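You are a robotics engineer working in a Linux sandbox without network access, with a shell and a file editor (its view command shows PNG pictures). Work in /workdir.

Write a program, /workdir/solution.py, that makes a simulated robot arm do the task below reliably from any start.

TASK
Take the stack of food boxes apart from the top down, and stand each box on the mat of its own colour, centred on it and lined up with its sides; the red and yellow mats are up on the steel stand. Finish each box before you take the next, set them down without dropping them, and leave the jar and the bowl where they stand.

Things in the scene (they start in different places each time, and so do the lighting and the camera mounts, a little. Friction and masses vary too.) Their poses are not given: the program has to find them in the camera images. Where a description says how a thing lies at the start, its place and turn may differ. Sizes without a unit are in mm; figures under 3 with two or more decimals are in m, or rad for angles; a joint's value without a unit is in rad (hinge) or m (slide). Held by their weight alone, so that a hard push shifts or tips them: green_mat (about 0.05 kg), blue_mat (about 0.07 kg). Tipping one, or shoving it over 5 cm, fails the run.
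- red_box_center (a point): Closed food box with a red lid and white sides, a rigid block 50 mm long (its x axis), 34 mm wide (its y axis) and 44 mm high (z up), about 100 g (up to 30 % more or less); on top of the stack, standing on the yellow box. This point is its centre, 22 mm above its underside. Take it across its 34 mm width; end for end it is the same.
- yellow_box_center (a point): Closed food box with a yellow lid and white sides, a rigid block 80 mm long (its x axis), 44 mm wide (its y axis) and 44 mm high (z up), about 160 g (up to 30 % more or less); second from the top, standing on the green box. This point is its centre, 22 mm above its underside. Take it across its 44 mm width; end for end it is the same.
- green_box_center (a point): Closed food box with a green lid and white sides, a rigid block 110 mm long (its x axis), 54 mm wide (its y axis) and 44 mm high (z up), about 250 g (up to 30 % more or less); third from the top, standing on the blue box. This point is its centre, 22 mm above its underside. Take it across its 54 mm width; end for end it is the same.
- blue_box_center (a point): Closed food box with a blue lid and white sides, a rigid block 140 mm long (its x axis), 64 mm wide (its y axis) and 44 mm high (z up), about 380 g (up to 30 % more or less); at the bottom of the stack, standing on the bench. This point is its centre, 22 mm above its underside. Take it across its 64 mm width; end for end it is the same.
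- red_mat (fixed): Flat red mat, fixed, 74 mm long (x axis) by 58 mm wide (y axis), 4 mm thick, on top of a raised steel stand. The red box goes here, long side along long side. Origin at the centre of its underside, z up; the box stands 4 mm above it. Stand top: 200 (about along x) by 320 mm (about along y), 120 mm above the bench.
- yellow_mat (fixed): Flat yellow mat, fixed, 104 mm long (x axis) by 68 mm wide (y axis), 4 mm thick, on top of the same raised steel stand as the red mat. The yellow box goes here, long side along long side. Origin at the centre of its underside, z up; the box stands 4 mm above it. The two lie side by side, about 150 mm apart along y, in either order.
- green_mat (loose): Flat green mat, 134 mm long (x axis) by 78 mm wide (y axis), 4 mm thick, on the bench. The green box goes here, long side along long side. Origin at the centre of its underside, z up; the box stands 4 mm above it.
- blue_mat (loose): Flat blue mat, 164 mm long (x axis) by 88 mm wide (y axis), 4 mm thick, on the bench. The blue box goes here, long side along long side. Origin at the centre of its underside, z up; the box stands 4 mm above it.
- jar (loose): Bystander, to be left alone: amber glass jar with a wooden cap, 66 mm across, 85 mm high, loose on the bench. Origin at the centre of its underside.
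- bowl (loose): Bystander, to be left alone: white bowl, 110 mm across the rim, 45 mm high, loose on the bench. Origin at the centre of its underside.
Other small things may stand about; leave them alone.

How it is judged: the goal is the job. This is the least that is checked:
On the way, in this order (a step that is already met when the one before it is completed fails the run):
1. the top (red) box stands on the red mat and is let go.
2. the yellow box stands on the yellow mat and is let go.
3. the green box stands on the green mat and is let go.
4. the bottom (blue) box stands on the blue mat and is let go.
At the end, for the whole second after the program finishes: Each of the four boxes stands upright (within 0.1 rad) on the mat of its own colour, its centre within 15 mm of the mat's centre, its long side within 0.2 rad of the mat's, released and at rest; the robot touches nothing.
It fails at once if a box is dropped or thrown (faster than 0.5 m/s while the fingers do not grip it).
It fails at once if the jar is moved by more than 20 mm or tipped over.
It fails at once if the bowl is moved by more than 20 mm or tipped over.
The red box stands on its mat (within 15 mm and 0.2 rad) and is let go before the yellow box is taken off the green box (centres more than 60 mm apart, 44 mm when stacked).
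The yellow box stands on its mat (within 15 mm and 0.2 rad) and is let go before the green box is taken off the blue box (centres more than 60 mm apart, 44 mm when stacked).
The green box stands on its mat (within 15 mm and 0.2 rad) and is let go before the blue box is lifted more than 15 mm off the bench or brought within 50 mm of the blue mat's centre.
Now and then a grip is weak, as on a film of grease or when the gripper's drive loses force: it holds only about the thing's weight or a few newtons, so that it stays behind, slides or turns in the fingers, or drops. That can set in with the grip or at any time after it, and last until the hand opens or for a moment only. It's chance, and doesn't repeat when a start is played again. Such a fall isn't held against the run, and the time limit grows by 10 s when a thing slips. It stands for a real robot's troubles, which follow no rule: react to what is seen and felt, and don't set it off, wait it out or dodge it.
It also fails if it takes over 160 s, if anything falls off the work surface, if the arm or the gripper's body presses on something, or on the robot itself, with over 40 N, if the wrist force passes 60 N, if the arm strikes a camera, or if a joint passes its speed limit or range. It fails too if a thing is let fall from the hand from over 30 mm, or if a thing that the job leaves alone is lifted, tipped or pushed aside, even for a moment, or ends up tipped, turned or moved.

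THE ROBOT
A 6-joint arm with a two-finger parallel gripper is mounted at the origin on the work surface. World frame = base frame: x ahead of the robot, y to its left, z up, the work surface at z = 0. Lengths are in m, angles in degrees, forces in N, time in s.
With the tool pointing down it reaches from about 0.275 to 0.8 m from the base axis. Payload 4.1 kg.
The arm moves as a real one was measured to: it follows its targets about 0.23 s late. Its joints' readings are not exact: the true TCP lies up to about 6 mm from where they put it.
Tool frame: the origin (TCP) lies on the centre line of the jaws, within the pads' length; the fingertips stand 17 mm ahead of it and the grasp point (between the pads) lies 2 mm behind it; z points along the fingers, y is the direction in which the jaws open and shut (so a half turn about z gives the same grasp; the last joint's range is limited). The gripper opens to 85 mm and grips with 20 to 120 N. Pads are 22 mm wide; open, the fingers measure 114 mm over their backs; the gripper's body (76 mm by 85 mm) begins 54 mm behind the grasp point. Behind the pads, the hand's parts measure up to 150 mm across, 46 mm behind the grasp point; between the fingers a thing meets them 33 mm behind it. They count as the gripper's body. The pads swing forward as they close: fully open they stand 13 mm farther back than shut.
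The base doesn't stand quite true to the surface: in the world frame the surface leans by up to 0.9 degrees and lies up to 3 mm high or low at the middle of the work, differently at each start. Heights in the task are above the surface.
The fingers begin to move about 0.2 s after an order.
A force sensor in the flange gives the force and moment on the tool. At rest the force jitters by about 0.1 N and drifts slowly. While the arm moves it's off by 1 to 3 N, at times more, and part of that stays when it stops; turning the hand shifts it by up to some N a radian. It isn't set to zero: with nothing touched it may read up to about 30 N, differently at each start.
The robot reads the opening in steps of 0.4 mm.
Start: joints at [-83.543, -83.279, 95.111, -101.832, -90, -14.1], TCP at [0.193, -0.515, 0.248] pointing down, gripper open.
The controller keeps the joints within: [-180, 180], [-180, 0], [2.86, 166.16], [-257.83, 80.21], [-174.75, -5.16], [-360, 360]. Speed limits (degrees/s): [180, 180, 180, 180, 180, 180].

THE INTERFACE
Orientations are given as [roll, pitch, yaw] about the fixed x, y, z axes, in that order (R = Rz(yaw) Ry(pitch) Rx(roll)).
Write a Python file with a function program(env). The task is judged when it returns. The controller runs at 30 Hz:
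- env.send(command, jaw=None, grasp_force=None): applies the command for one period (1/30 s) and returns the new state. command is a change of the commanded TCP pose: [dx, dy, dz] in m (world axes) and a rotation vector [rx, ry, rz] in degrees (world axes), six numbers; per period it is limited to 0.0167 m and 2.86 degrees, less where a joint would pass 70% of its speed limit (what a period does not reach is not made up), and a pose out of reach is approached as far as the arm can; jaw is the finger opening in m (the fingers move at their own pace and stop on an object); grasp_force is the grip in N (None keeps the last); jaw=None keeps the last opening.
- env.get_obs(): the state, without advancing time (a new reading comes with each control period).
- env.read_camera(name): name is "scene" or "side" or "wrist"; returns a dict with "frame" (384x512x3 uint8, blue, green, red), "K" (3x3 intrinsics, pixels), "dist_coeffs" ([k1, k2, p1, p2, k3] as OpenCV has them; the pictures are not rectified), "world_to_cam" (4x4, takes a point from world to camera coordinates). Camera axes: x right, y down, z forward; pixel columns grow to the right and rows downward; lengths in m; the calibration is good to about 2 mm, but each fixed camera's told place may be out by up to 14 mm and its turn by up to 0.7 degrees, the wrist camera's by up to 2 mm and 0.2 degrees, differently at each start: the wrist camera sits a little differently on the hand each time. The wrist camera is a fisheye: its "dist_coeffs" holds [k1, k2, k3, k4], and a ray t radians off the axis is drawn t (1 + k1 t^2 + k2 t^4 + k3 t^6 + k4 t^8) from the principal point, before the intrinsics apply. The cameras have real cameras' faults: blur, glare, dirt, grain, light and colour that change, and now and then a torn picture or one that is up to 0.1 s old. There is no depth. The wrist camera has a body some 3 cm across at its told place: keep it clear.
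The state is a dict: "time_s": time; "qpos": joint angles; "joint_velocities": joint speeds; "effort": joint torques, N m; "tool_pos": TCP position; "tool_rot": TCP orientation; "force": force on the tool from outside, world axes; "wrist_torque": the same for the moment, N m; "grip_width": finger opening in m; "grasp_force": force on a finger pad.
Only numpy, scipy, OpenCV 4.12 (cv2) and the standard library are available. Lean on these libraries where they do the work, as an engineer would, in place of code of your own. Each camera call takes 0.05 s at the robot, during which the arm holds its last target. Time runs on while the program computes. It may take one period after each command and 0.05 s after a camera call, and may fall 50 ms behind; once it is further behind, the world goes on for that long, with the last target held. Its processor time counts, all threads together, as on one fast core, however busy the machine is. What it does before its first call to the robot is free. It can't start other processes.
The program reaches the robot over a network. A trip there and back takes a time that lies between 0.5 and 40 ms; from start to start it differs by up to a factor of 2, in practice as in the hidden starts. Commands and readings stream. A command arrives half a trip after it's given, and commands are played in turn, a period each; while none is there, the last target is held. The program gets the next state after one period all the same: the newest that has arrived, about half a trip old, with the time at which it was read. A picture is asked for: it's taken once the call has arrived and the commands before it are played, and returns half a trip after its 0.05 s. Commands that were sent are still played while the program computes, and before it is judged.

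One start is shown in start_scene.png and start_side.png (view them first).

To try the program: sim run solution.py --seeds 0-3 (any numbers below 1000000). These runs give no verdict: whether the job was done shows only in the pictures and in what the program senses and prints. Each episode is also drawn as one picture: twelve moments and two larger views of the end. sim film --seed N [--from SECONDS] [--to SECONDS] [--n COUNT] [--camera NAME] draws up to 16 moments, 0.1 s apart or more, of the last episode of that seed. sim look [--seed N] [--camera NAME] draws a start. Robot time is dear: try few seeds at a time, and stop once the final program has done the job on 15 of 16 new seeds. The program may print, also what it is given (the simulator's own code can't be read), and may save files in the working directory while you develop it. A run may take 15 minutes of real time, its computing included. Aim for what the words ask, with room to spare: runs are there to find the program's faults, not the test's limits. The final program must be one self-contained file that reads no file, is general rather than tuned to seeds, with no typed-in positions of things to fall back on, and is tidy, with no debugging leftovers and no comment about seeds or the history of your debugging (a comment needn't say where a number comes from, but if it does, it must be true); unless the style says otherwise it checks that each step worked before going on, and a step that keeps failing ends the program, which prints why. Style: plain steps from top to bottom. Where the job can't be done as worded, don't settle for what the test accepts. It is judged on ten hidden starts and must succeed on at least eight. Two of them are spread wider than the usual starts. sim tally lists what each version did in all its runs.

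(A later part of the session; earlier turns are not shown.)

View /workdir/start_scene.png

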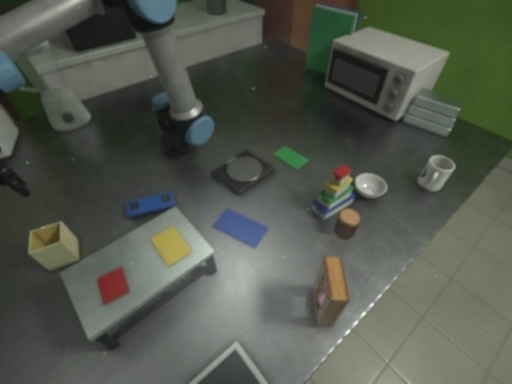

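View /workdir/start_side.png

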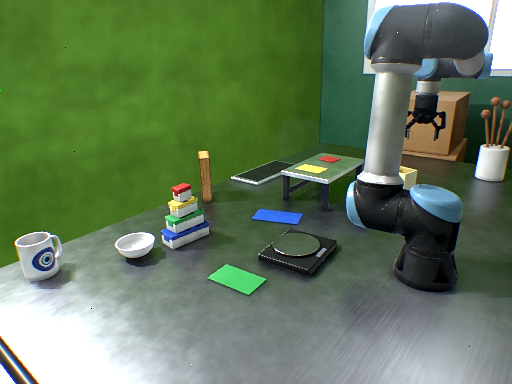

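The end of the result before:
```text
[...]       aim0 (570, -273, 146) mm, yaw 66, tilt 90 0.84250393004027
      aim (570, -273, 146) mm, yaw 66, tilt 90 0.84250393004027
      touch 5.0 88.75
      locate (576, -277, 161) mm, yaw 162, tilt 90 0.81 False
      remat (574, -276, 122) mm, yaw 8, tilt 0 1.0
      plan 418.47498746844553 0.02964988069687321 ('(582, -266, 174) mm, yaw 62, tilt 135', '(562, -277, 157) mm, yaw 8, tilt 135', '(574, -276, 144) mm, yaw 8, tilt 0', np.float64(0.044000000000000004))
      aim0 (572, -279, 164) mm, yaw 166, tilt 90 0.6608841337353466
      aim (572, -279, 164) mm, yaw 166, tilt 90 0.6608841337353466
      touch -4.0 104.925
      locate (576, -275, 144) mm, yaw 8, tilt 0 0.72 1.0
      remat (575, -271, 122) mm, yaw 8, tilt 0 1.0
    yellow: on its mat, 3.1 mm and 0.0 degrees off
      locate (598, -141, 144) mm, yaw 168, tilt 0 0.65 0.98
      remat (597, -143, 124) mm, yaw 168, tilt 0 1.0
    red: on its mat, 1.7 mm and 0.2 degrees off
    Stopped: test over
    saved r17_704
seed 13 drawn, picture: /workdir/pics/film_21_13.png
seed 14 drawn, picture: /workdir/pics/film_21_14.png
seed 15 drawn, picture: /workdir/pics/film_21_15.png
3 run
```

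```bash
cd /workdir; python3 tr.py _704 _703; cp pics/a.png pics/b.png; python3 -c "
from lib import *
d,G=load('_706'); print([(i,round(g[1]['time_s'])) for i,g in enumerate(G)])
I=[G[i][0][0]['frame'] for i in (17,18,19)]
d,G=load('_704'); print([(i,round(g[1]['time_s'])) for i,g in enumerate(G)])
I+=[G[i][0][0]['frame'] for i in (20,21,23,24,25,26)]
sheet(I,'pics/a.png',3,1)
"
```

View /workdir/pics/a.png

View /workdir/pics/b.png

View /workdir/pics/film_21_14.png

```text
[(0, 2), (1, 4), (2, 5), (3, 8), (4, 10), (5, 12), (6, 15), (7, 16), (8, 16), (9, 20), (10, 25), (11, 27), (12, 30), (13, 32), (14, 34), (15, 35), (16, 37), (17, 43), (18, 44), (19, 46), (20, 49), (21, 50), (22, 51), (23, 54), (24, 56), (25, 57), (26, 62), (27, 63), (28, 65)]
[(0, 2), (1, 4), (2, 6), (3, 8), (4, 10), (5, 12), (6, 15), (7, 16), (8, 16), (9, 19), (10, 24), (11, 26), (12, 28), (13, 30), (14, 33), (15, 34), (16, 36), (17, 41), (18, 43), (19, 44), (20, 46), (21, 48), (22, 49), (23, 53), (24, 60), (25, 62), (26, 64), (27, 76), (28, 79), (29, 92), (30, 95), (31, 108), (32, 110)]
```

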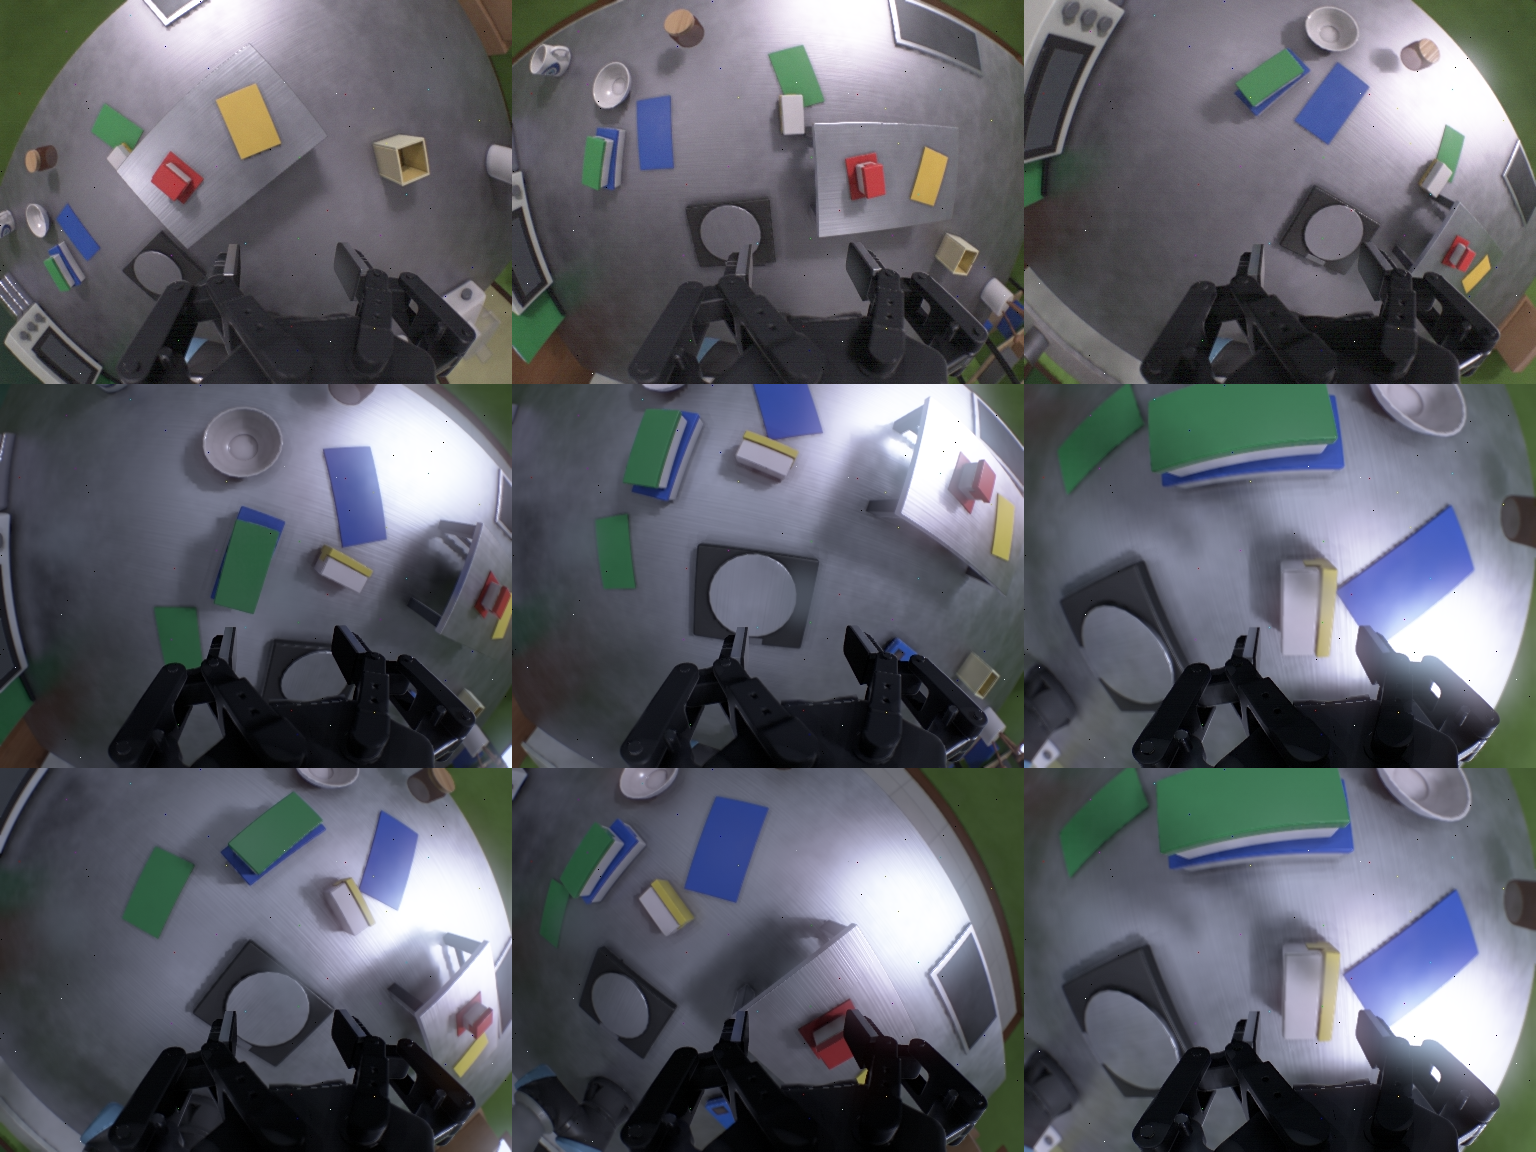

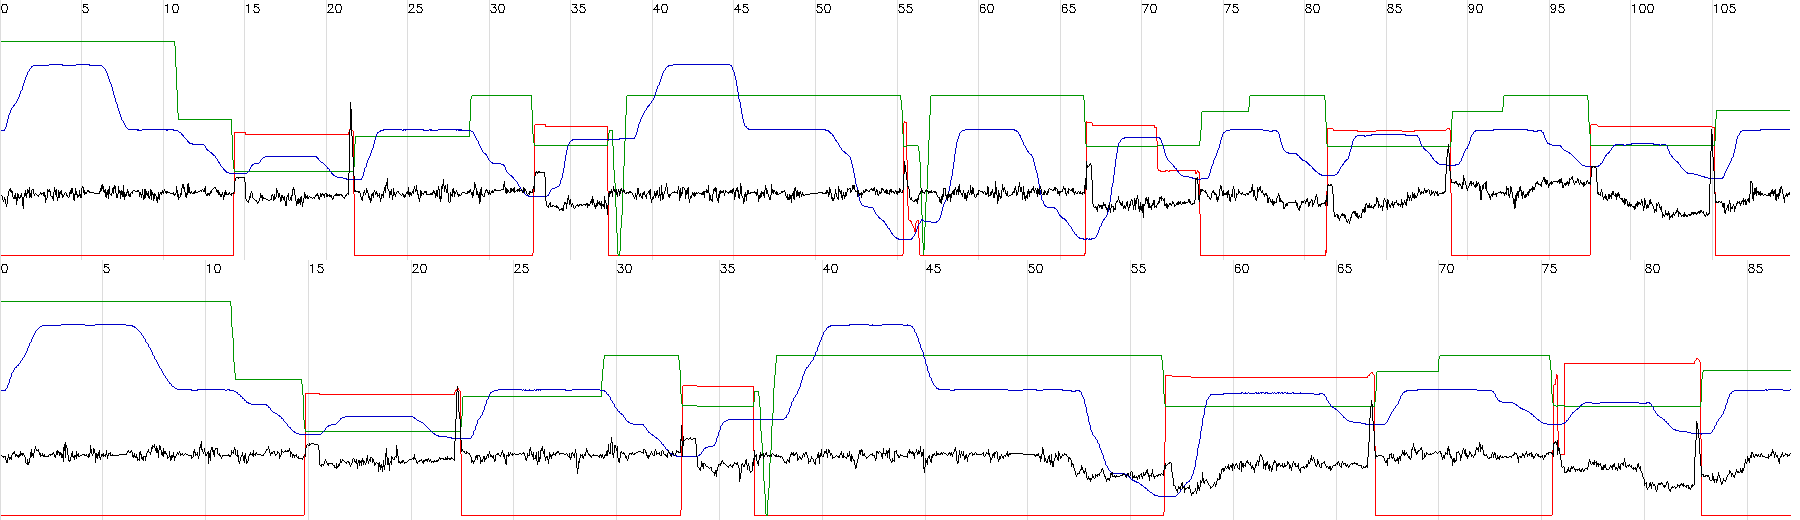

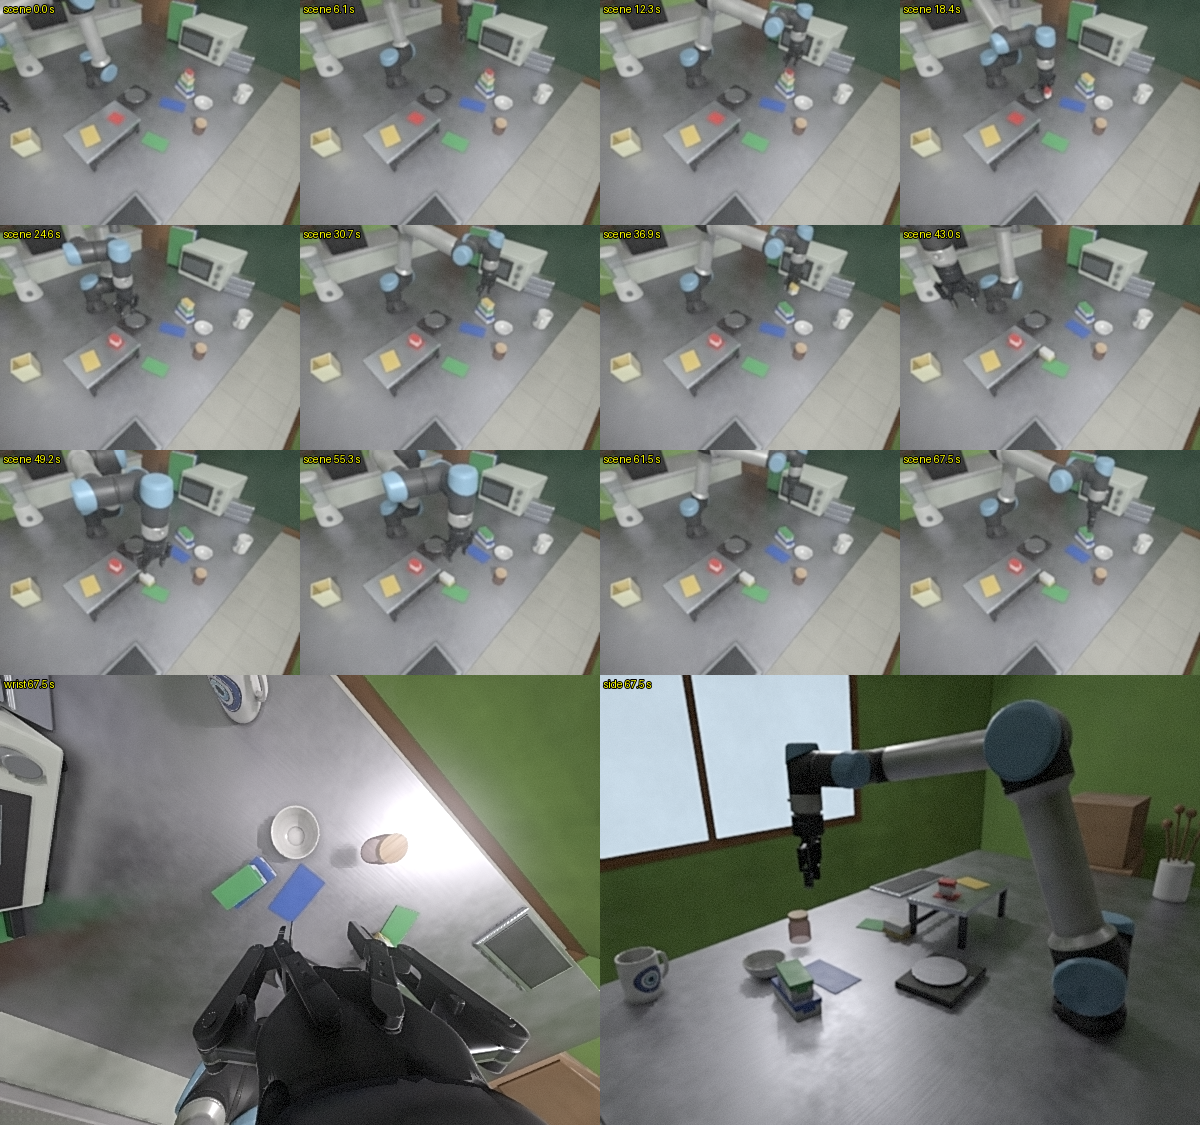

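```bash
cd /workdir; python3 - <<'E'
s=open('/workdir/solution.py').read()
def rep(a,b,n=1):
    global s
    assert s.count(a)==n,(a,s.count(a))
    s=s.replace(a,b)
def between(a,b,new):
    global s
    i=s.index(a); j=s.index(b,i) if b else len(s)
    s=s[:i]+new+s[j:]
rep('''def find_slab(views, slab, height):
    """Search for a level slab at a known height. Returns its pose and a score up to 1."""
''','''def find_slab(views, slab, height, near=None):
    """Search for a level slab at a known height, anywhere or near a point. Returns its pose and a score up to 1."""
''')
rep('''    half = int((np.hypot(slab.length''','''    allowed = None if near is None else np.uint8(np.linalg.norm(grid - near, axis=-1) < 0.06)
    half = int((np.hypot(slab.length''')
rep("cv2.minMaxLoc(scores)","cv2.minMaxLoc(scores, allowed)")
rep('''# -------------------------------------------------------------------------------------- motion
''','''def fit_mat(views, colour, mat, height_slack, box=None):
    """Refine the pose of a mat on those of its edges that the box leaves in sight. It may have been shoved."""
    avoid = box and [grown(view.silhouette(box.apply(box_corners(colour))), 7) for view in views]

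    def fit(start):
        return fit_edges(views, mat_of(colour), start, (0.01, 0.01, height_slack, 0.1, 0.1, 10), avoid, (10, 5, 2.5))

    fits = [fit(mat)]
    if fits[0][1] < 0.85:
        fits.append(fit(find_slab(views, mat_of(colour), mat.pos[2], near=mat.pos)[0]))
    return max(fits, key=lambda item: item[1])


# -------------------------------------------------------------------------------------- motion
''')
rep("mat, found = fit_edges([view], mat_of(colour), rough, (0.01, 0.01, 0.01, 0.1, 0.1, 10), reaches=(10, 5, 2.5))","mat, found = fit_mat([view], colour, rough, height_slack=0.01)")
between("def remeasure_mat","def locate_box","")
rep('''        # Stop if that is on its mat.
        mat = scene.mats[colour]
        if np.linalg.norm((box.pos - mat.pos)[:2]) < MAT_SIZE[colour][0] / 2:
            mat = scene.mats[colour] = remeasure_mat(views, colour, mat, box)
''','''        # Measure the mat again if the box is on it or may have shoved it.
        mat = scene.mats[colour]
        if not seen or gap(box.pos, mat.pos) < MAT_SIZE[colour][0] / 2:
            mat_views = views if gap(box.pos, mat.pos) < 0.15 else [arm.look_from(mat.at_height(0.37).pos, mat.yaw)]
            measured, found = fit_mat(mat_views, colour, mat, height_slack=0.0005, box=box)
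            print("  remat", measured, found) #DBG
            if found > 0.6:
                mat = scene.mats[colour] = measured

        # Stop if the box stands well.
''')
rep('''        *offset, rise = box.pos - mat.raised(BOX_HEIGHT / 2).pos
        offset, angle = np.hypot(*offset), abs(fold(box.yaw - mat.yaw))
        if offset < GOOD_OFFSET and angle < GOOD_ANGLE and box.tilt < GOOD_ANGLE and abs(rise) < 0.010:
''','''        offset, angle = gap(box.pos, mat.pos), abs(fold(box.yaw - mat.yaw))
        underside = box.pos[2] - BOX_HEIGHT / 2 - mat.pos[2]
        if offset < GOOD_OFFSET and max(angle, box.tilt) < GOOD_ANGLE and abs(underside) < 0.010:
''')
rep('''def fold(angle''','''def gap(a, b=(0, 0)):
    """The distance between two points as seen from above; from the arm's base if there is only one."""
    return np.hypot(a[0] - b[0], a[1] - b[1])


def fold(angle''')
rep("np.linalg.norm((box.pos - mat.pos)[:2]) < 0.03","gap(box.pos, mat.pos) < 0.03")
rep("np.linalg.norm((pose.pos - arm.target.pos)[:2]) < 0.02","gap(pose.pos, arm.target.pos) < 0.02")
rep("(np.hypot(*start.pos[:2]) + np.hypot(*tool.pos[:2])) / 2","(gap(start.pos) + gap(tool.pos)) / 2")
rep("radius / np.linalg.norm(middle)","radius / gap(middle)")
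rep("np.hypot(*tool.apply(-0.27 * UP)[:2])","gap(tool.apply(-WRIST_LENGTH * UP))")
rep("abs(np.hypot(*point[:2]) - 0.55)","abs(gap(point) - 0.55)")
rep('''        radius = np.hypot(*pos[:2])
        pos[:2] *= np.clip(radius, 0.33, 0.73) / radius
''','''        pos[:2] *= np.clip(gap(pos), 0.33, 0.73) / gap(pos)
''')
rep('''    votes[np.hypot(*points[:, :2].T) > 0.85] = 0''','''    votes[gap(points.T) > 0.85] = 0''')
rep("np.linalg.norm((points - peaks[-1])[:, :2], axis=1) < 0.12","gap(points.T, peaks[-1]) < 0.12")
rep("np.linalg.norm(path - pose.pos[:2], axis=1).min() < near","gap(path.T, pose.pos).min() < near")
rep("STANDOFF =","WRIST_LENGTH = 0.27     # roughly, from the TCP back to the wrist joints\nSTANDOFF =")
rep('''def hand_down(pos, yaw):''','''def lid_up(box):
    return box.tilt < 45


def leans(tool):
    return tool.tilt < 170


def hand_down(pos, yaw):''')
s=s.replace("if box.tilt < 45","if lid_up(box)").replace("level.pose.tilt < 45","lid_up(level.pose)").replace("if tool.tilt < 170","if leans(tool)").replace("(tool.tilt < 170)","leans(tool)").replace("if start.tilt < 170","if leans(start)")
rep("    def wait(self, seconds, **grip)","    def wait(self, seconds, **grip)")
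rep("import numpy as np\n","import numpy as np\n")
open('/workdir/solution.py','w').write(s)
E
cp solution.py dbg.py; grep -v '#DBG' dbg.py > solution.py; cat -n solution.py | sed -n '1,60p;395,900p'; awk 'length>120{print FILENAME": "FNR}' solution.py
```

```bash
cd /workdir; cat > t8.py <<'E'
from lib import *
import solution as S,os
for f in sorted(glob.glob('data/r*'),key=os.path.getmtime):
    d,G=load(f[5:]); V=[View(g[0]) for g in G[:3]]; out=[]
    for slab,h in [(mat_of(c),.004+.12*(c in ON_STAND)) for c in ORDER]+[(lid_of('red'),.176)]:
        p,sc=find_slab(V,slab,h)
        old=cv2.minMaxLoc; g,_=plan_view(V,[v.clear for v in V],h,.004); m=np.uint8(np.linalg.norm(g-p.pos,axis=-1)>.08)
        cv2.minMaxLoc=lambda a,b:old(a,m); p2,s2=find_slab(V,slab,h); cv2.minMaxLoc=old
        out.append('%.2f/%.2f'%(sc,s2))
    print(f,*out)
d,G=load('_706'); V=[View(g[0]) for g in G]
print(*fit_mat([V[26]],'blue',Pose([.546,.238,.008],turn('z',24)),.01))
print(*fit_mat([V[19]],'blue',Pose([.546,.238,.008],turn('z',24)),.01))
E
python3 t8.py
```

```text
     1	"""Take a stack of four food boxes apart and stand each on the mat of its colour.
     2	
     3	Everything is found with the wrist camera. Lengths are in m, angles in degrees, forces in N.
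     4	The pose of a box is that of its centre, the pose of a mat that of the middle of its upper face.
     5	"""
     6	from collections import namedtuple
     7	from itertools import product
     8	
     9	import cv2
    10	import numpy as np
    11	from scipy.optimize import differential_evolution, least_squares
    12	from scipy.spatial.transform import Rotation
    13	
    14	# The things
    15	ORDER = ("red", "yellow", "green", "blue")
    16	BOX_HEIGHT = 0.044
    17	BOX_SIZE = {"red": (0.050, 0.034, BOX_HEIGHT), "yellow": (0.080, 0.044, BOX_HEIGHT),
    18	            "green": (0.110, 0.054, BOX_HEIGHT), "blue": (0.140, 0.064, BOX_HEIGHT)}
    19	MAT_SIZE = {"red": (0.074, 0.058), "yellow": (0.104, 0.068), "green": (0.134, 0.078), "blue": (0.164, 0.088)}
    20	MAT_THICKNESS = 0.004
    21	STAND_HEIGHT = 0.120
    22	STAND_SIZE = (0.200, 0.320, STAND_HEIGHT)
    23	ON_STAND = ("red", "yellow")
    24	JAR_HEIGHT = 0.085
    25	LID_DEPTH = 0.010       # how far a lid reaches down the sides
    26	CLIP_DEPTH = 0.022      # how far the clip at each end does
    27	LID_ROUNDING = 0.0003   # what its rounded edges take off the outline
    28	
    29	# The robot
    30	RATE = 30
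    31	MAX_JAW = 0.085
    32	JAW_ROOM = 0.020        # how much wider than a box the fingers open to take it
    33	WIDEST_GRIP = 0.070
    34	GRIP_FORCE = 30.0
    35	GRIP_DEPTH = 0.019      # of the TCP below the top of a box
    36	HAND_ROW = 290          # the hand fills a wrist picture below this row
    37	WRIST_LENGTH = 0.27     # roughly, from the TCP back to the wrist joints
    38	STANDOFF = 0.064        # how far short of a grip the hand stops to look again
    39	MAX_WIND = 200          # of the last joint
    40	SURVEY_BEARINGS = (-35, 0, 35)
    41	SURVEY_RADII = (0.47, 0.58)
    42	TRAVEL_Z = 0.25         # the empty hand clears everything at this height
    43	CLEARANCE = 0.040       # under a carried box
    44	
    45	# When a box counts as finished, and how often it is tried
    46	GOOD_OFFSET = 0.007
    47	GOOD_ANGLE = 5.0
    48	ATTEMPTS = 7
    49	
    50	UP = np.array([0.0, 0.0, 1.0])
    51	DOWN = Rotation.from_euler("x", 180, degrees=True)
    52	CUBE_TURNS = Rotation.create_group("O")
    53	
    54	
    55	class Failure(Exception):
    56	    """The job can't go on."""
    57	
    58	
    59	class Dropped(Exception):
    60	    """The box is no longer between the fingers."""
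   395	    lid, found = fit_edges(views, lid_of(colour), box * LID_ON_BOX, slack, avoid)
   396	    return lid * LID_ON_BOX.inv(), found
   397	
   398	
   399	def fit_mat(views, colour, mat, height_slack, box=None):
   400	    """Refine the pose of a mat on those of its edges that the box leaves in sight. It may have been shoved."""
   401	    avoid = box and [grown(view.silhouette(box.apply(box_corners(colour))), 7) for view in views]
   402	
   403	    def fit(start):
   404	        return fit_edges(views, mat_of(colour), start, (0.01, 0.01, height_slack, 0.1, 0.1, 10), avoid, (10, 5, 2.5))
   405	
   406	    fits = [fit(mat)]
   407	    if fits[0][1] < 0.85:
   408	        fits.append(fit(find_slab(views, mat_of(colour), mat.pos[2], near=mat.pos)[0]))
   409	    return max(fits, key=lambda item: item[1])
   410	
   411	
   412	# -------------------------------------------------------------------------------------- motion
   413	
   414	class Arm:
   415	    def __init__(self, env):
   416	        self.env = env
   417	        self.state = env.get_obs()
   418	        self.target = self.pose()
   419	        self.mount = self.target.inv() * View([env.read_camera("wrist")]).from_world.inv()
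   420	        self.holding = None  # the opening of the fingers while they hold a box
   421	
   422	    def pose(self):
   423	        return Pose(self.state["tool_pos"], Rotation.from_euler("xyz", self.state["tool_rot"], degrees=True))
   424	
   425	    def step(self, target, **grip):
   426	        spin = (target.rot * self.target.rot.inv()).as_rotvec(degrees=True)
   427	        self.state = self.env.send(np.r_[target.pos - self.target.pos, spin], **grip)
   428	        self.target = target
   429	        if self.holding and self.state["grip_width"] < self.holding - 0.006:
   430	            self.holding = None
   431	            raise Dropped
   432	
   433	    def wait(self, seconds, **grip):
   434	        for _ in range(max(1, round(seconds * RATE))):
   435	            self.step(self.target, **grip)
   436	
   437	    def move(self, goal, speed=0.42, accel=1.1, bow=np.zeros(3), stop_force=None):
   438	        """Move smoothly to goal, bowed sideways by bow. Returns False if stop_force was felt on the way."""
   439	        start, force = self.target, np.array(self.state["force"])
   440	        shift, spin = goal.pos - start.pos, (goal.rot * start.rot.inv()).as_rotvec()
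   441	        distance, angle = np.linalg.norm(shift), np.linalg.norm(spin)
   442	        seconds = np.pi / 2 * max(distance / speed, np.sqrt(2 * distance / accel), angle / 1.35, np.sqrt(angle / 3))
   443	        for s in (1 - np.cos(np.linspace(0, np.pi, int(seconds * RATE) + 3)[1:])) / 2:
   444	            self.step(Pose(start.pos + s * shift + 4 * s * (1 - s) * bow, Rotation.from_rotvec(s * spin) * start.rot))
   445	            if stop_force and np.linalg.norm(self.state["force"] - force) > stop_force:
   446	                self.halt()
   447	                return False
   448	        return True
   449	
   450	    def halt(self):
   451	        """Take the target, which runs ahead, back to where the arm is."""
   452	        here = self.pose().pos
   453	        while (gap := np.linalg.norm(here - self.target.pos)) > 1e-6:
   454	            self.step(Pose(self.target.pos + (here - self.target.pos) * min(1, 0.015 / gap), self.target.rot))
   455	
   456	    def rise(self, z=TRAVEL_Z):
   457	        if self.target.pos[2] < z - 0.001:
   458	            self.move(self.target.at_height(z))
   459	
   460	    def lower_until_touch(self, lowest):
   461	        """Creep down until something pushes back, or to the height lowest."""
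   462	        free, felt = self.state["force"][2], 0
   463	        while self.target.pos[2] > lowest:
   464	            self.step(self.target.raised(-0.010 / RATE))
   465	            felt = felt + 1 if self.state["force"][2] - free > 3.5 else 0
   466	            if felt == 2:
   467	                return self.halt()
   468	        self.wait(0.2)
   469	
   470	    def set_jaw(self, opening):
   471	        """Move the fingers and wait until they stop. Returns the opening."""
   472	        self.holding = None
   473	        self.wait(0.35, jaw=min(opening, MAX_JAW), grasp_force=GRIP_FORCE)
   474	        for _ in range(20):
   475	            before = self.state["grip_width"]
   476	            self.wait(0.13)
   477	            if abs(self.state["grip_width"] - before) < 0.0005:
   478	                break
   479	        return self.state["grip_width"]
   480	
   481	    def look(self, settle=0.45):
   482	        self.wait(settle)
   483	        if np.linalg.norm(self.pose().pos - self.target.pos) > 0.005:  # still under way, or out of reach
   484	            self.wait(0.7)
   485	            self.target = self.pose()
   486	        return View([self.env.read_camera("wrist") for _ in range(3)])
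   487	
   488	    def look_from(self, point, yaw):
   489	        """Take a picture with the camera at point, or as near to it as is easily reached."""
   490	        rot = turn("z", self.nearest_yaw(yaw, point)) * DOWN
   491	        pos = point - rot.apply(self.mount.pos)
   492	        pos[:2] *= np.clip(gap(pos), 0.33, 0.73) / gap(pos)
   493	        self.rise()
   494	        self.move(Pose([*pos[:2], max(pos[2], TRAVEL_Z)], rot))
   495	        return self.look()
   496	
   497	    def last_joint(self, yaws, point):
   498	        """The last joint's angle once the hand has turned through yaws in turn and gone to point."""
   499	        turned = fold(np.diff([self.pose().yaw, *yaws]), 360).sum()
   500	        return self.state["qpos"][5] + bearing(point) - bearing(self.state["tool_pos"]) - turned
   501	
   502	    def nearest_yaw(self, yaw, point):
   503	        """yaw or yaw plus half a turn: the nearer one, unless that winds up the last joint on the way to point."""
   504	        return min(yaw, yaw + 180, key=lambda yaw: abs(fold(yaw - self.target.yaw, 360))
   505	                   + 5 * max(0, abs(self.last_joint([yaw], point)) - MAX_WIND))
   506	
   507	
   508	# ------------------------------------------------------------------------------- finding things
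   509	
   510	class Scene:
   511	    """What is known so far: the first pictures of the bench, and the poses of the mats and boxes by colour."""
   512	
   513	    def __init__(self, views, mats, boxes):
   514	        self.views, self.mats, self.boxes = views, mats, boxes
   515	
   516	    def blocks(self, but):
   517	        """Pose and size of the stand and of all boxes but one."""
   518	        first, second = (self.mats[colour].pos for colour in ON_STAND)
   519	        yaw = fold(bearing(first - second) - 90) / 2  # between the line of the mats and the y axis
   520	        stand = Pose((first + second) / 2, turn("z", yaw)).raised(-STAND_HEIGHT / 2)
   521	        return [(stand, STAND_SIZE)] + [(box, BOX_SIZE[name]) for name, box in self.boxes.items() if name != but]
   522	
   523	
   524	def sweep(arm, radius=SURVEY_RADII[0]):
   525	    """Pictures of the whole bench from high up."""
   526	    arm.rise(0.30)
   527	    if abs(arm.state["qpos"][5]) > 50:  # unwind the last joint
   528	        arm.move(hand_down(arm.target.pos, arm.target.yaw + np.clip(arm.state["qpos"][5], -175, 175)))
   529	    views = []
   530	    for angle in SURVEY_BEARINGS:
   531	        arm.move(hand_down(turn("z", angle).apply([radius, 0, 0.38]), angle))
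   532	        views.append(arm.look(0.35))
   533	    return views
   534	
   535	
   536	def survey(arm):
   537	    """Find the mats and the stack roughly."""
   538	    wanted = {f"{colour} mat": (mat_of(colour), MAT_THICKNESS + STAND_HEIGHT * (colour in ON_STAND))
   539	              for colour in ORDER}
   540	    wanted["stack"] = (lid_of(ORDER[0]), len(ORDER) * BOX_HEIGHT)
   541	    views = []
   542	    for radius in SURVEY_RADII:
   543	        views += sweep(arm, radius)
   544	        found = {name: find_slab(views, *wanted[name]) for name in wanted}
   545	        worst = min(found, key=lambda name: found[name][1])
   546	        if found[worst][1] > 0.5:
   547	            break
   548	    if found[worst][1] < 0.3:
   549	        raise Failure(f"can't find the {worst}")
   550	    mats = {colour: found[f"{colour} mat"][0] for colour in ORDER}
   551	    boxes = {colour: found["stack"][0].raised(-(k + 0.5) * BOX_HEIGHT) for k, colour in enumerate(ORDER)}
   552	    return Scene(views[:len(SURVEY_BEARINGS)], mats, boxes)
   553	
   554	
   555	def measure_mat(arm, colour, rough):
   556	    """The exact pose of a mat, seen from straight above."""
   557	    for height in (0.37, 0.42, 0.47):
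   558	        view = arm.look_from(rough.at_height(height).pos, rough.yaw)
   559	        mat, found = fit_mat([view], colour, rough, height_slack=0.01)
   560	        if found > 0.7 and abs(mat.pos[2] - rough.pos[2]) < 0.025:
   561	            return mat
   562	    raise Failure(f"can't make out the edges of the {colour} mat")
   563	
   564	
   565	def locate_box(arm, colour, mat, expected):
   566	    """Look for a box that should lie as expected. Returns its pose and the pictures, or None.
   567	
   568	    The camera looks down past one corner, so that the white sides set the box off from its mat.
   569	    """
   570	    yaw = min(expected.yaw - 35, expected.yaw + 35, key=lambda yaw: abs(fold(yaw - arm.target.yaw)))
   571	    aside, above = turn("z", yaw).apply([0, 0.15, 0]), expected.pos + 0.21 * UP
   572	    for point in sorted([above + aside, above - aside], key=lambda point: abs(gap(point) - 0.55)):
   573	        view = arm.look_from(point, yaw)
   574	        spans = (0.03, 0.03, 0.001, 0, 0, 30)
   575	        box, _, quality = match_box([view], colour, mat, Pose(expected.pos), spans, expected.rot)
   576	        sure = quality > 0.45
   577	        if lid_up(box):
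   578	            box, found = fit_box([view], colour, mat, box, (0.01, 0.01, 0.0003, 0.1, 0.1, 10))
   579	            sure = quality > 0.2 and found > 0.6 and quality + found > 1.1
   580	        if sure:
   581	            return box, [view]
   582	    return None
   583	
   584	
   585	def match_fallen_box(views, colour, mat, centre):
   586	    """The best match for a box near centre that may lie on any face, or stand leaning on something."""
   587	    reach = BOX_SIZE[colour][0] / 4 + 0.025
   588	    faces = Rotation.identity(), turn("x", 90), turn("y", 90), turn("x", 180)
   589	    matches = [match_box(views, colour, mat, Pose(centre), (reach, reach, 0.035, 0, 0, 190), face, 700) for face in faces]
   590	    level = max(matches, key=lambda match: match.gain)
   591	    if lid_up(level.pose):
   592	        leaning = match_box(views, colour, mat, level.pose, (0.015, 0.015, 0.015, 40, 40, 15))
   593	        box, found = fit_box(views, colour, mat, leaning.pose, (0.005, 0.005, 0.005, 5, 5, 5))
   594	        if found > 0.6 and box.tilt > 8 and leaning.gain > 1.05 * level.gain:
   595	            return leaning._replace(pose=box)
   596	    return level
   597	
   598	
   599	def search_box(arm, colour, scene):
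   600	    """Search the whole bench for a box. Returns its pose and the pictures."""
   601	    mat = scene.mats[colour]
   602	    for guess in [*traces(sweep(arm), colour, mat, scene.views)[:2], scene.boxes[colour].pos]:
   603	        yaw = bearing(guess)
   604	        views = [arm.look_from(guess + turn("z", yaw).apply(offset), yaw)
   605	                 for offset in ([0.06, 0.14, 0.25], [-0.11, 0, 0.25], [0.06, -0.14, 0.25])]
   606	        centre = next((point for point in traces(views, colour, mat) if np.linalg.norm(point - guess) < 0.1), guess)
   607	        box, gain, quality = match_fallen_box(views, colour, mat, centre)
   608	        if quality > 0.3 and gain > 0.001:
   609	            print(f"{colour}: found at {box}")
   610	            return box, views
   611	    raise Failure(f"can't find the {colour} box")
   612	
   613	
   614	def box_in_hand(arm, colour, mat, held):
   615	    """The pose of the box in the tool frame, where it was last at held. Between the pads it can slide and pitch."""
   616	    view = arm.look(0.2)
   617	    tool = view.from_world.inv() * arm.mount.inv()
   618	    slack = (0.005, 0.002, 0.005, 0.1, 3, 0.1)
   619	    box, found = fit_box([view], colour, mat, tool * held, slack)
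   620	    if found < 0.75 or has_slipped(held, tool.inv() * box):
   621	        match = match_box([view], colour, mat, tool * Pose(0.018 * UP), (0.025, 0.002, 0.020, 0, 50, 0), held.rot)
   622	        other, other_found = fit_box([view], colour, mat, match.pose, slack)
   623	        if other_found > found:
   624	            box, found = other, other_found
   625	    return tool.inv() * box if found > 0.6 else held
   626	
   627	
   628	def has_slipped(before, after):
   629	    change = before.inv() * after
   630	    return np.linalg.norm(change.pos) > 0.006 or change.tilt > 7
   631	
   632	
   633	# ---------------------------------------------------------------------------- choosing the grip
   634	
   635	# held: the box in the tool frame; width: the box between the pads; place: where the box is put down.
   636	Plan = namedtuple("Plan", "held width place")
   637	
   638	
   639	def rolls_needed(colour, rot):
   640	    """How many quarter rolls it takes to get a box lid up."""
   641	    x, y, z = rot.inv().apply(UP)
   642	    if z > 0.7:
   643	        return 0
   644	    return 1 if abs(x) > 0.7 or (abs(y) > 0.7 and BOX_SIZE[colour][0] <= WIDEST_GRIP) else 2
   645	
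   646	
   647	def place_yaw(colour, rot, mat):
   648	    """The turn that lines a box up with its mat or, if it must still be rolled, lets it roll across the arm."""
   649	    if not rolls_needed(colour, rot):
   650	        return mat.yaw - bearing(rot.apply([1, 0, 0]))
   651	    x, y, z = rot.as_matrix().T
   652	    roll_axis = y if abs(y[2]) < 0.7 else x if BOX_SIZE[colour][0] <= WIDEST_GRIP else z
   653	    return bearing(mat.pos) - bearing(roll_axis)
   654	
   655	
   656	def hand_clearance(arm, tool, width, blocks):
   657	    """How near the open hand comes, on its way in to the pose tool, to the blocks that reach up to it."""
   658	    finger = width / 2 + JAW_ROOM / 2 + 0.014
   659	    rings = [(0.011, finger, 0.012), (0.015, finger, -0.020), (0.020, 0.075, -0.048), (0.038, 0.043, -0.056)]
   660	    points = [(i * x, j * y, z) for x, y, z in rings for i, j in product((-1, 1), repeat=2)]
   661	    points += list(arm.mount.pos + 0.018 * np.vstack([np.eye(3), -np.eye(3)]))
   662	    points = tool.apply(np.vstack([np.array(points) - back * UP for back in np.arange(0, 0.16, 0.025)]))
   663	    return min([(abs(pose.inv().apply(points)) - np.array(size) / 2).max(axis=1).min()
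   664	                for pose, size in blocks if pose.pos[2] + size[2] / 2 > tool.pos[2] - 0.012], default=1.0)
   665	
   666	
   667	def choose_plan(arm, colour, box, mat, blocks, shunned_yaw):
   668	    """The best way to take a box and put it on its mat.
   669	
   670	    An upright box is taken from above. One that has tumbled is first brought to its mat, where there is room,
   671	    and then rolled over there: taken with the hand leaning one way and put down with it leaning the other.
   672	    """
   673	    at_mat = gap(box.pos, mat.pos) < 0.03
   674	    highest = (box.rot * CUBE_TURNS).apply(UP)[:, 2].max()
   675	    options = []
   676	    for face in CUBE_TURNS:  # z out of the upper face, y from pad to pad
   677	        width = extent(colour, face.apply([0, 1, 0]))
   678	        if (box.rot * face).apply(UP)[2] < highest - 1e-6 or width > WIDEST_GRIP:
   679	            continue
   680	        for (lean, roll), half_turn in product(((0, 0), (30, 0), (-30, 0), (45, -90), (-45, 90)), (0, 180)):
   681	            hand = face * turn("y", lean)
   682	            back = extent(colour, hand.apply(UP)) / 2 - (0.026 if lean else GRIP_DEPTH)
   683	            back = max(back, 0.010 if lean else 0.006 if rolls_needed(colour, box.rot) else 0)
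   684	            held = Pose(hand.apply(back * UP), hand * DOWN).inv()
   685	            rot = turn("y", roll) * face.inv()
   686	            rot = turn("z", place_yaw(colour, rot, mat) + half_turn) * rot
   687	            place = Pose(mat.pos + half_height(colour, rot) * UP, rot)
   688	            take, put = box * held.inv(), place * held.inv()
   689	            wrists = [gap(tool.apply(-WRIST_LENGTH * UP)) for tool in (take, put)]
   690	            if take.tilt < 125 or back > 0.025 or (lean and not 0.3 < min(wrists) <= max(wrists) < 0.78):
   691	                continue
   692	            room = min(hand_clearance(arm, tool, width, blocks) for tool in (take, put))
   693	            wind = max(abs(arm.last_joint([take.yaw], take.pos)), abs(arm.last_joint([take.yaw, put.yaw], put.pos)))
   694	            turning = abs(fold(np.diff([arm.target.yaw, take.yaw, put.yaw]), 360)).sum()
   695	            cost = (turning + 5 * max(0, wind - MAX_WIND)
   696	                    + 300 * (shunned_yaw is not None and abs(fold(take.yaw - shunned_yaw, 360)) < 45)
   697	                    + 400 * (abs(width - BOX_SIZE[colour][1]) > 0.001)
   698	                    + 1000 * rolls_needed(colour, rot)
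   699	                    + (300 if at_mat else 1600) * bool(lean)
   700	                    + 2e5 * max(0, 0.012 - room))
   701	            options.append((cost, room, Plan(held, width, place)))
   702	    cost, room, plan = min(options, key=lambda option: option[0], default=(0, -1, None))
   703	    if room < -0.015:
   704	        raise Failure(f"the hand can't get at the {colour} box at {box}")
   705	    return plan
   706	
   707	
   708	# ------------------------------------------------------------------------------- handling boxes
   709	
   710	def aim(arm, colour, mat, box, views, plan):
   711	    """Bring the open hand near a box and measure the box again from there. Returns its pose, or None."""
   712	    tool = box * plan.held.inv()
   713	    arm.wait(0, jaw=min(MAX_JAW, plan.width + JAW_ROOM))
   714	    start = tool * Pose(-UP * max(STANDOFF, 0.2 - tool.pos[2]))
   715	    if leans(tool):
   716	        arm.move(hand_down(start.at_height(arm.target.pos[2]).pos, tool.yaw))
   717	        arm.move(start.at_height(arm.target.pos[2]))
   718	    arm.move(start)
   719	    if not arm.move(tool * Pose(-UP * STANDOFF), 0.2, stop_force=15):
   720	        return None
   721	    view = arm.look()
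   722	    box, _, found = match_box([*views, view], colour, mat, Pose(box.pos), (0.015, 0.015, 0.015, 0, 0, 12), box.rot)
   723	    if lid_up(box):
   724	        box, _ = fit_box([*views, view], colour, mat, box, (0.01, 0.01, 0.005, 0.1, 0.1, 10))
   725	        box, found = fit_box([view], colour, mat, box, (0.005, 0.005, 0.0003, 0.1, 0.1, 5))
   726	    return box if found > (0.6 if lid_up(box) else 0.3) else None
   727	
   728	
   729	def grip(arm, tool, width):
   730	    """Close the fingers at the pose tool. True if they then hold something of the given width."""
   731	    arm.move(tool * Pose(-UP * 0.042), 0.15)
   732	    arm.move(tool, 0.055, stop_force=8)
   733	    if np.linalg.norm(arm.target.pos - tool.pos) < 0.008:
   734	        arm.wait(0.15)
   735	        opening = arm.set_jaw(0)
   736	        if abs(opening - width) < 0.004:
   737	            arm.holding = opening
   738	            return True
   739	    let_go(arm, width + JAW_ROOM)
   740	    return False
   741	
   742	
   743	def let_go(arm, opening):
   744	    arm.set_jaw(opening)
   745	    arm.move(arm.target * Pose(-UP * 0.05), 0.2)
   746	
   747	
   748	def carrying_height(arm, colour, tool, scene):
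   749	    """The height of the TCP at which the box clears whatever may stand on its way to the pose tool."""
   750	    path = np.linspace(arm.target.pos[:2], tool.pos[:2], 30)
   751	    tops = [JAR_HEIGHT]
   752	    for pose, size in scene.blocks(but=colour):
   753	        near = (np.hypot(*size[:2]) + BOX_SIZE[colour][0]) / 2 + 0.03
   754	        if gap(path.T, pose.pos).min() < near:
   755	            tops.append(pose.pos[2] + size[2] / 2)
   756	    hanging = tool.pos[2] - scene.mats[colour].pos[2] + 0.025 * leans(tool)
   757	    return max(tops) + CLEARANCE + hanging
   758	
   759	
   760	def carry(arm, tool):
   761	    """Carry the box level to above the pose tool. A long way bends around the arm's base."""
   762	    start = arm.target
   763	    if leans(start):
   764	        arm.move(hand_down(start.pos, start.yaw))
   765	    middle = (start.pos + tool.pos) / 2 * [1, 1, 0]
   766	    radius = min(0.5, (gap(start.pos) + gap(tool.pos)) / 2)
   767	    bow = middle * max(0, radius / gap(middle) - 1)
   768	    arm.move(hand_down(tool.at_height(start.pos[2]).pos, tool.yaw), 0.28, 0.7, bow)
   769	
   770	
   771	def set_down(arm, tool):
   772	    """Lower the box gently until it stands, which should be with the hand at the pose tool, and let go."""
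   773	    if arm.target.pos[2] > tool.pos[2] + 0.036:
   774	        arm.move(tool.at_height(arm.target.pos[2]))
   775	        arm.move(tool.raised(0.035), 0.22)
   776	    arm.move(tool.raised(min(0.006, arm.target.pos[2] - tool.pos[2])), 0.05, stop_force=8)
   777	    arm.wait(0.3)
   778	    arm.lower_until_touch(tool.pos[2] - 0.008)
   779	    let_go(arm, arm.holding + 0.014)
   780	
   781	
   782	def transfer(arm, colour, box, plan, scene):
   783	    """One try at moving a box to its mat. Returns where it should be now, or None if that is not known."""
   784	    take, put = box * plan.held.inv(), plan.place * plan.held.inv()
   785	    lid_in_sight = plan.held.tilt > 175 and abs(plan.width - BOX_SIZE[colour][1]) < 0.001
   786	
   787	    def in_hand(last):
   788	        return box_in_hand(arm, colour, scene.mats[colour], last) if lid_in_sight else last
   789	
   790	    if not grip(arm, take, plan.width):
   791	        print(f"{colour}: no grip on the box")
   792	        return box
   793	
   794	    try:
   795	        # Lift it, first only a little, and see that it comes along.
   796	        gripped = now = in_hand(plan.held)
   797	        lifted = arm.target * Pose(-UP * (0.020 if lid_in_sight else 0.045))
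   798	        raised = lifted.at_height(max(lifted.pos[2], carrying_height(arm, colour, put, scene)))
   799	        for stop, speed in ((lifted, 0.1), (raised, 0.3)):
   800	            arm.move(stop, speed)
   801	            now = in_hand(now)
   802	            if has_slipped(gripped, now) or arm.state["grasp_force"] < GRIP_FORCE / 3:
   803	                print(f"{colour}: the grip is not holding; setting the box back")
   804	                set_down(arm, box * (now * gripped.inv() * plan.held).inv())
   805	                return box
   806	
   807	        # Carry it over and set it down, allowing for any slip on the way.
   808	        carry(arm, put)
   809	        now = in_hand(now)
   810	        if has_slipped(gripped, now):
   811	            print(f"{colour}: the box has shifted in the fingers")
   812	            put = plan.place * (now * gripped.inv() * plan.held).inv()
   813	        set_down(arm, put)
   814	        return plan.place
   815	
   816	    except Dropped:
   817	        print(f"{colour}: the box has fallen")
   818	        arm.halt()
   819	        below = [pose for pose in (box, plan.place) if gap(pose.pos, arm.target.pos) < 0.02]
   820	        let_go(arm, plan.width + JAW_ROOM)
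   821	        return min(below, key=lambda pose: np.linalg.norm(pose.pos - arm.target.pos), default=None)
   822	
   823	
   824	def finish_box(arm, colour, scene):
   825	    """Work on one box until it is seen to stand on its mat. Returns the poses in which it was seen."""
   826	    expected, sightings, strayed, shunned_yaw = scene.boxes[colour], [], False, None
   827	    while True:
   828	        # See where it is.
   829	        seen = expected and locate_box(arm, colour, scene.mats[colour], expected)
   830	        box, views = seen or search_box(arm, colour, scene)
   831	        scene.boxes[colour], strayed = box, strayed or not seen
   832	        sightings.append(box)
   833	
   834	        # Measure the mat again if the box is on it or may have shoved it.
   835	        mat = scene.mats[colour]
   836	        if not seen or gap(box.pos, mat.pos) < MAT_SIZE[colour][0] / 2:
   837	            mat_views = views if gap(box.pos, mat.pos) < 0.15 else [arm.look_from(mat.at_height(0.37).pos, mat.yaw)]
   838	            measured, found = fit_mat(mat_views, colour, mat, height_slack=0.0005, box=box)
   839	            if found > 0.6:
   840	                mat = scene.mats[colour] = measured
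   841	
   842	        # Stop if the box stands well.
   843	        offset, angle = gap(box.pos, mat.pos), abs(fold(box.yaw - mat.yaw))
   844	        underside = box.pos[2] - BOX_HEIGHT / 2 - mat.pos[2]
   845	        if offset < GOOD_OFFSET and max(angle, box.tilt) < GOOD_ANGLE and abs(underside) < 0.010:
   846	            print(f"{colour}: on its mat, {offset * 1000:.1f} mm and {angle:.1f} degrees off")
   847	            return sightings
   848	        if len(sightings) > ATTEMPTS:
   849	            raise Failure(f"the {colour} box is still not on its mat after {ATTEMPTS} tries")
   850	
   851	        # Otherwise take a closer look and move it there.
   852	        plan = choose_plan(arm, colour, box, mat, scene.blocks(but=colour) if strayed else [], shunned_yaw)
   853	        aimed = aim(arm, colour, mat, box, views, plan)
   854	        if aimed:
   855	            sightings[-1], shunned_yaw = aimed, None
   856	            expected = transfer(arm, colour, aimed, plan, scene)
   857	        else:
   858	            print(f"{colour}: no clear sight of the box; trying from the other side")
   859	            expected, shunned_yaw = box, arm.target.yaw
   860	            arm.move(arm.target * Pose(-UP * 0.05))
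   861	
   862	
   863	def program(env):
   864	    arm = Arm(env)
   865	    try:
   866	        scene = survey(arm)
   867	        for k, colour in enumerate(ORDER):
   868	            scene.mats[colour] = measure_mat(arm, colour, scene.mats[colour])
   869	            in_stack, *later = finish_box(arm, colour, scene)
   870	
   871	            # The next box stood right under this one.
   872	            if k + 1 < len(ORDER):
   873	                scene.boxes[ORDER[k + 1]] = in_stack.raised(-BOX_HEIGHT)
   874	
   875	            # If this box went astray near a finished one, it may have knocked it.
   876	            astray = [box.pos for box in later[:-1] if np.linalg.norm(box.pos - in_stack.pos) > 0.02]
   877	            for done in ORDER[:k]:
   878	                if any(np.linalg.norm(pos - scene.boxes[done].pos) < 0.2 for pos in astray):
   879	                    finish_box(arm, done, scene)
   880	        print("All four boxes stand on their mats.")
   881	    except Failure as reason:
   882	        print("Stopped:", reason)
solution.py: 589
```

```text
data/r1_3810.pk 0.83/0.27 0.80/0.22 0.87/0.20 0.78/0.28 0.74/0.55
data/r2_3809.pk 0.84/0.27 0.85/0.29 0.65/0.21 0.80/0.28 0.78/0.55
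data/r3_15678.pk 0.82/0.35 0.88/0.29 0.84/0.21 0.78/0.28 0.82/0.54
data/r4_15679.pk 0.86/0.43 0.86/0.31 0.83/0.20 0.82/0.52 0.79/0.56
data/r5_15681.pk 0.86/0.31 0.86/0.57 0.85/0.20 0.77/0.55 0.78/0.51
data/r6_15680.pk 0.81/0.35 0.81/0.65 0.85/0.18 0.79/0.53 0.79/0.50
data/r7_7316.pk 0.86/0.41 0.85/0.55 0.76/0.18 0.78/0.55 0.83/0.50
data/r8_7315.pk 0.80/0.32 0.80/0.64 0.70/0.17 0.77/0.56 0.79/0.44
data/r9_19504.pk 0.86/0.41 0.85/0.55 0.76/0.18 0.78/0.55 0.83/0.50
data/r10_19503.pk 0.80/0.32 0.80/0.64 0.70/0.17 0.77/0.56 0.79/0.44
data/r11_17713.pk 0.84/0.29 0.82/0.64 0.86/0.23 0.79/0.54 0.78/0.41
data/r12_17709.pk 0.83/0.32 0.81/0.17 0.86/0.19 0.80/0.28 0.67/0.53
data/r13_17710.pk 0.85/0.40 0.86/0.63 0.87/0.20 0.76/0.55 0.80/0.49
data/r14_29146.pk 0.80/0.36 0.81/0.27 0.70/0.19 0.80/0.27 0.82/0.56
data/r15_706.pk 0.85/0.41 0.84/0.56 0.89/0.19 0.79/0.30 0.81/0.34
data/r16_703.pk 0.82/0.30 0.81/0.63 0.75/0.18 0.79/0.54 0.82/0.48
data/r17_704.pk 0.73/0.30 0.87/0.53 0.88/0.20 0.80/0.55 0.83/0.52
(559, 272, 11) mm, yaw 0, tilt 0 0.9264705882352942
(557, 271, 17) mm, yaw 1, tilt 0 1.0
```

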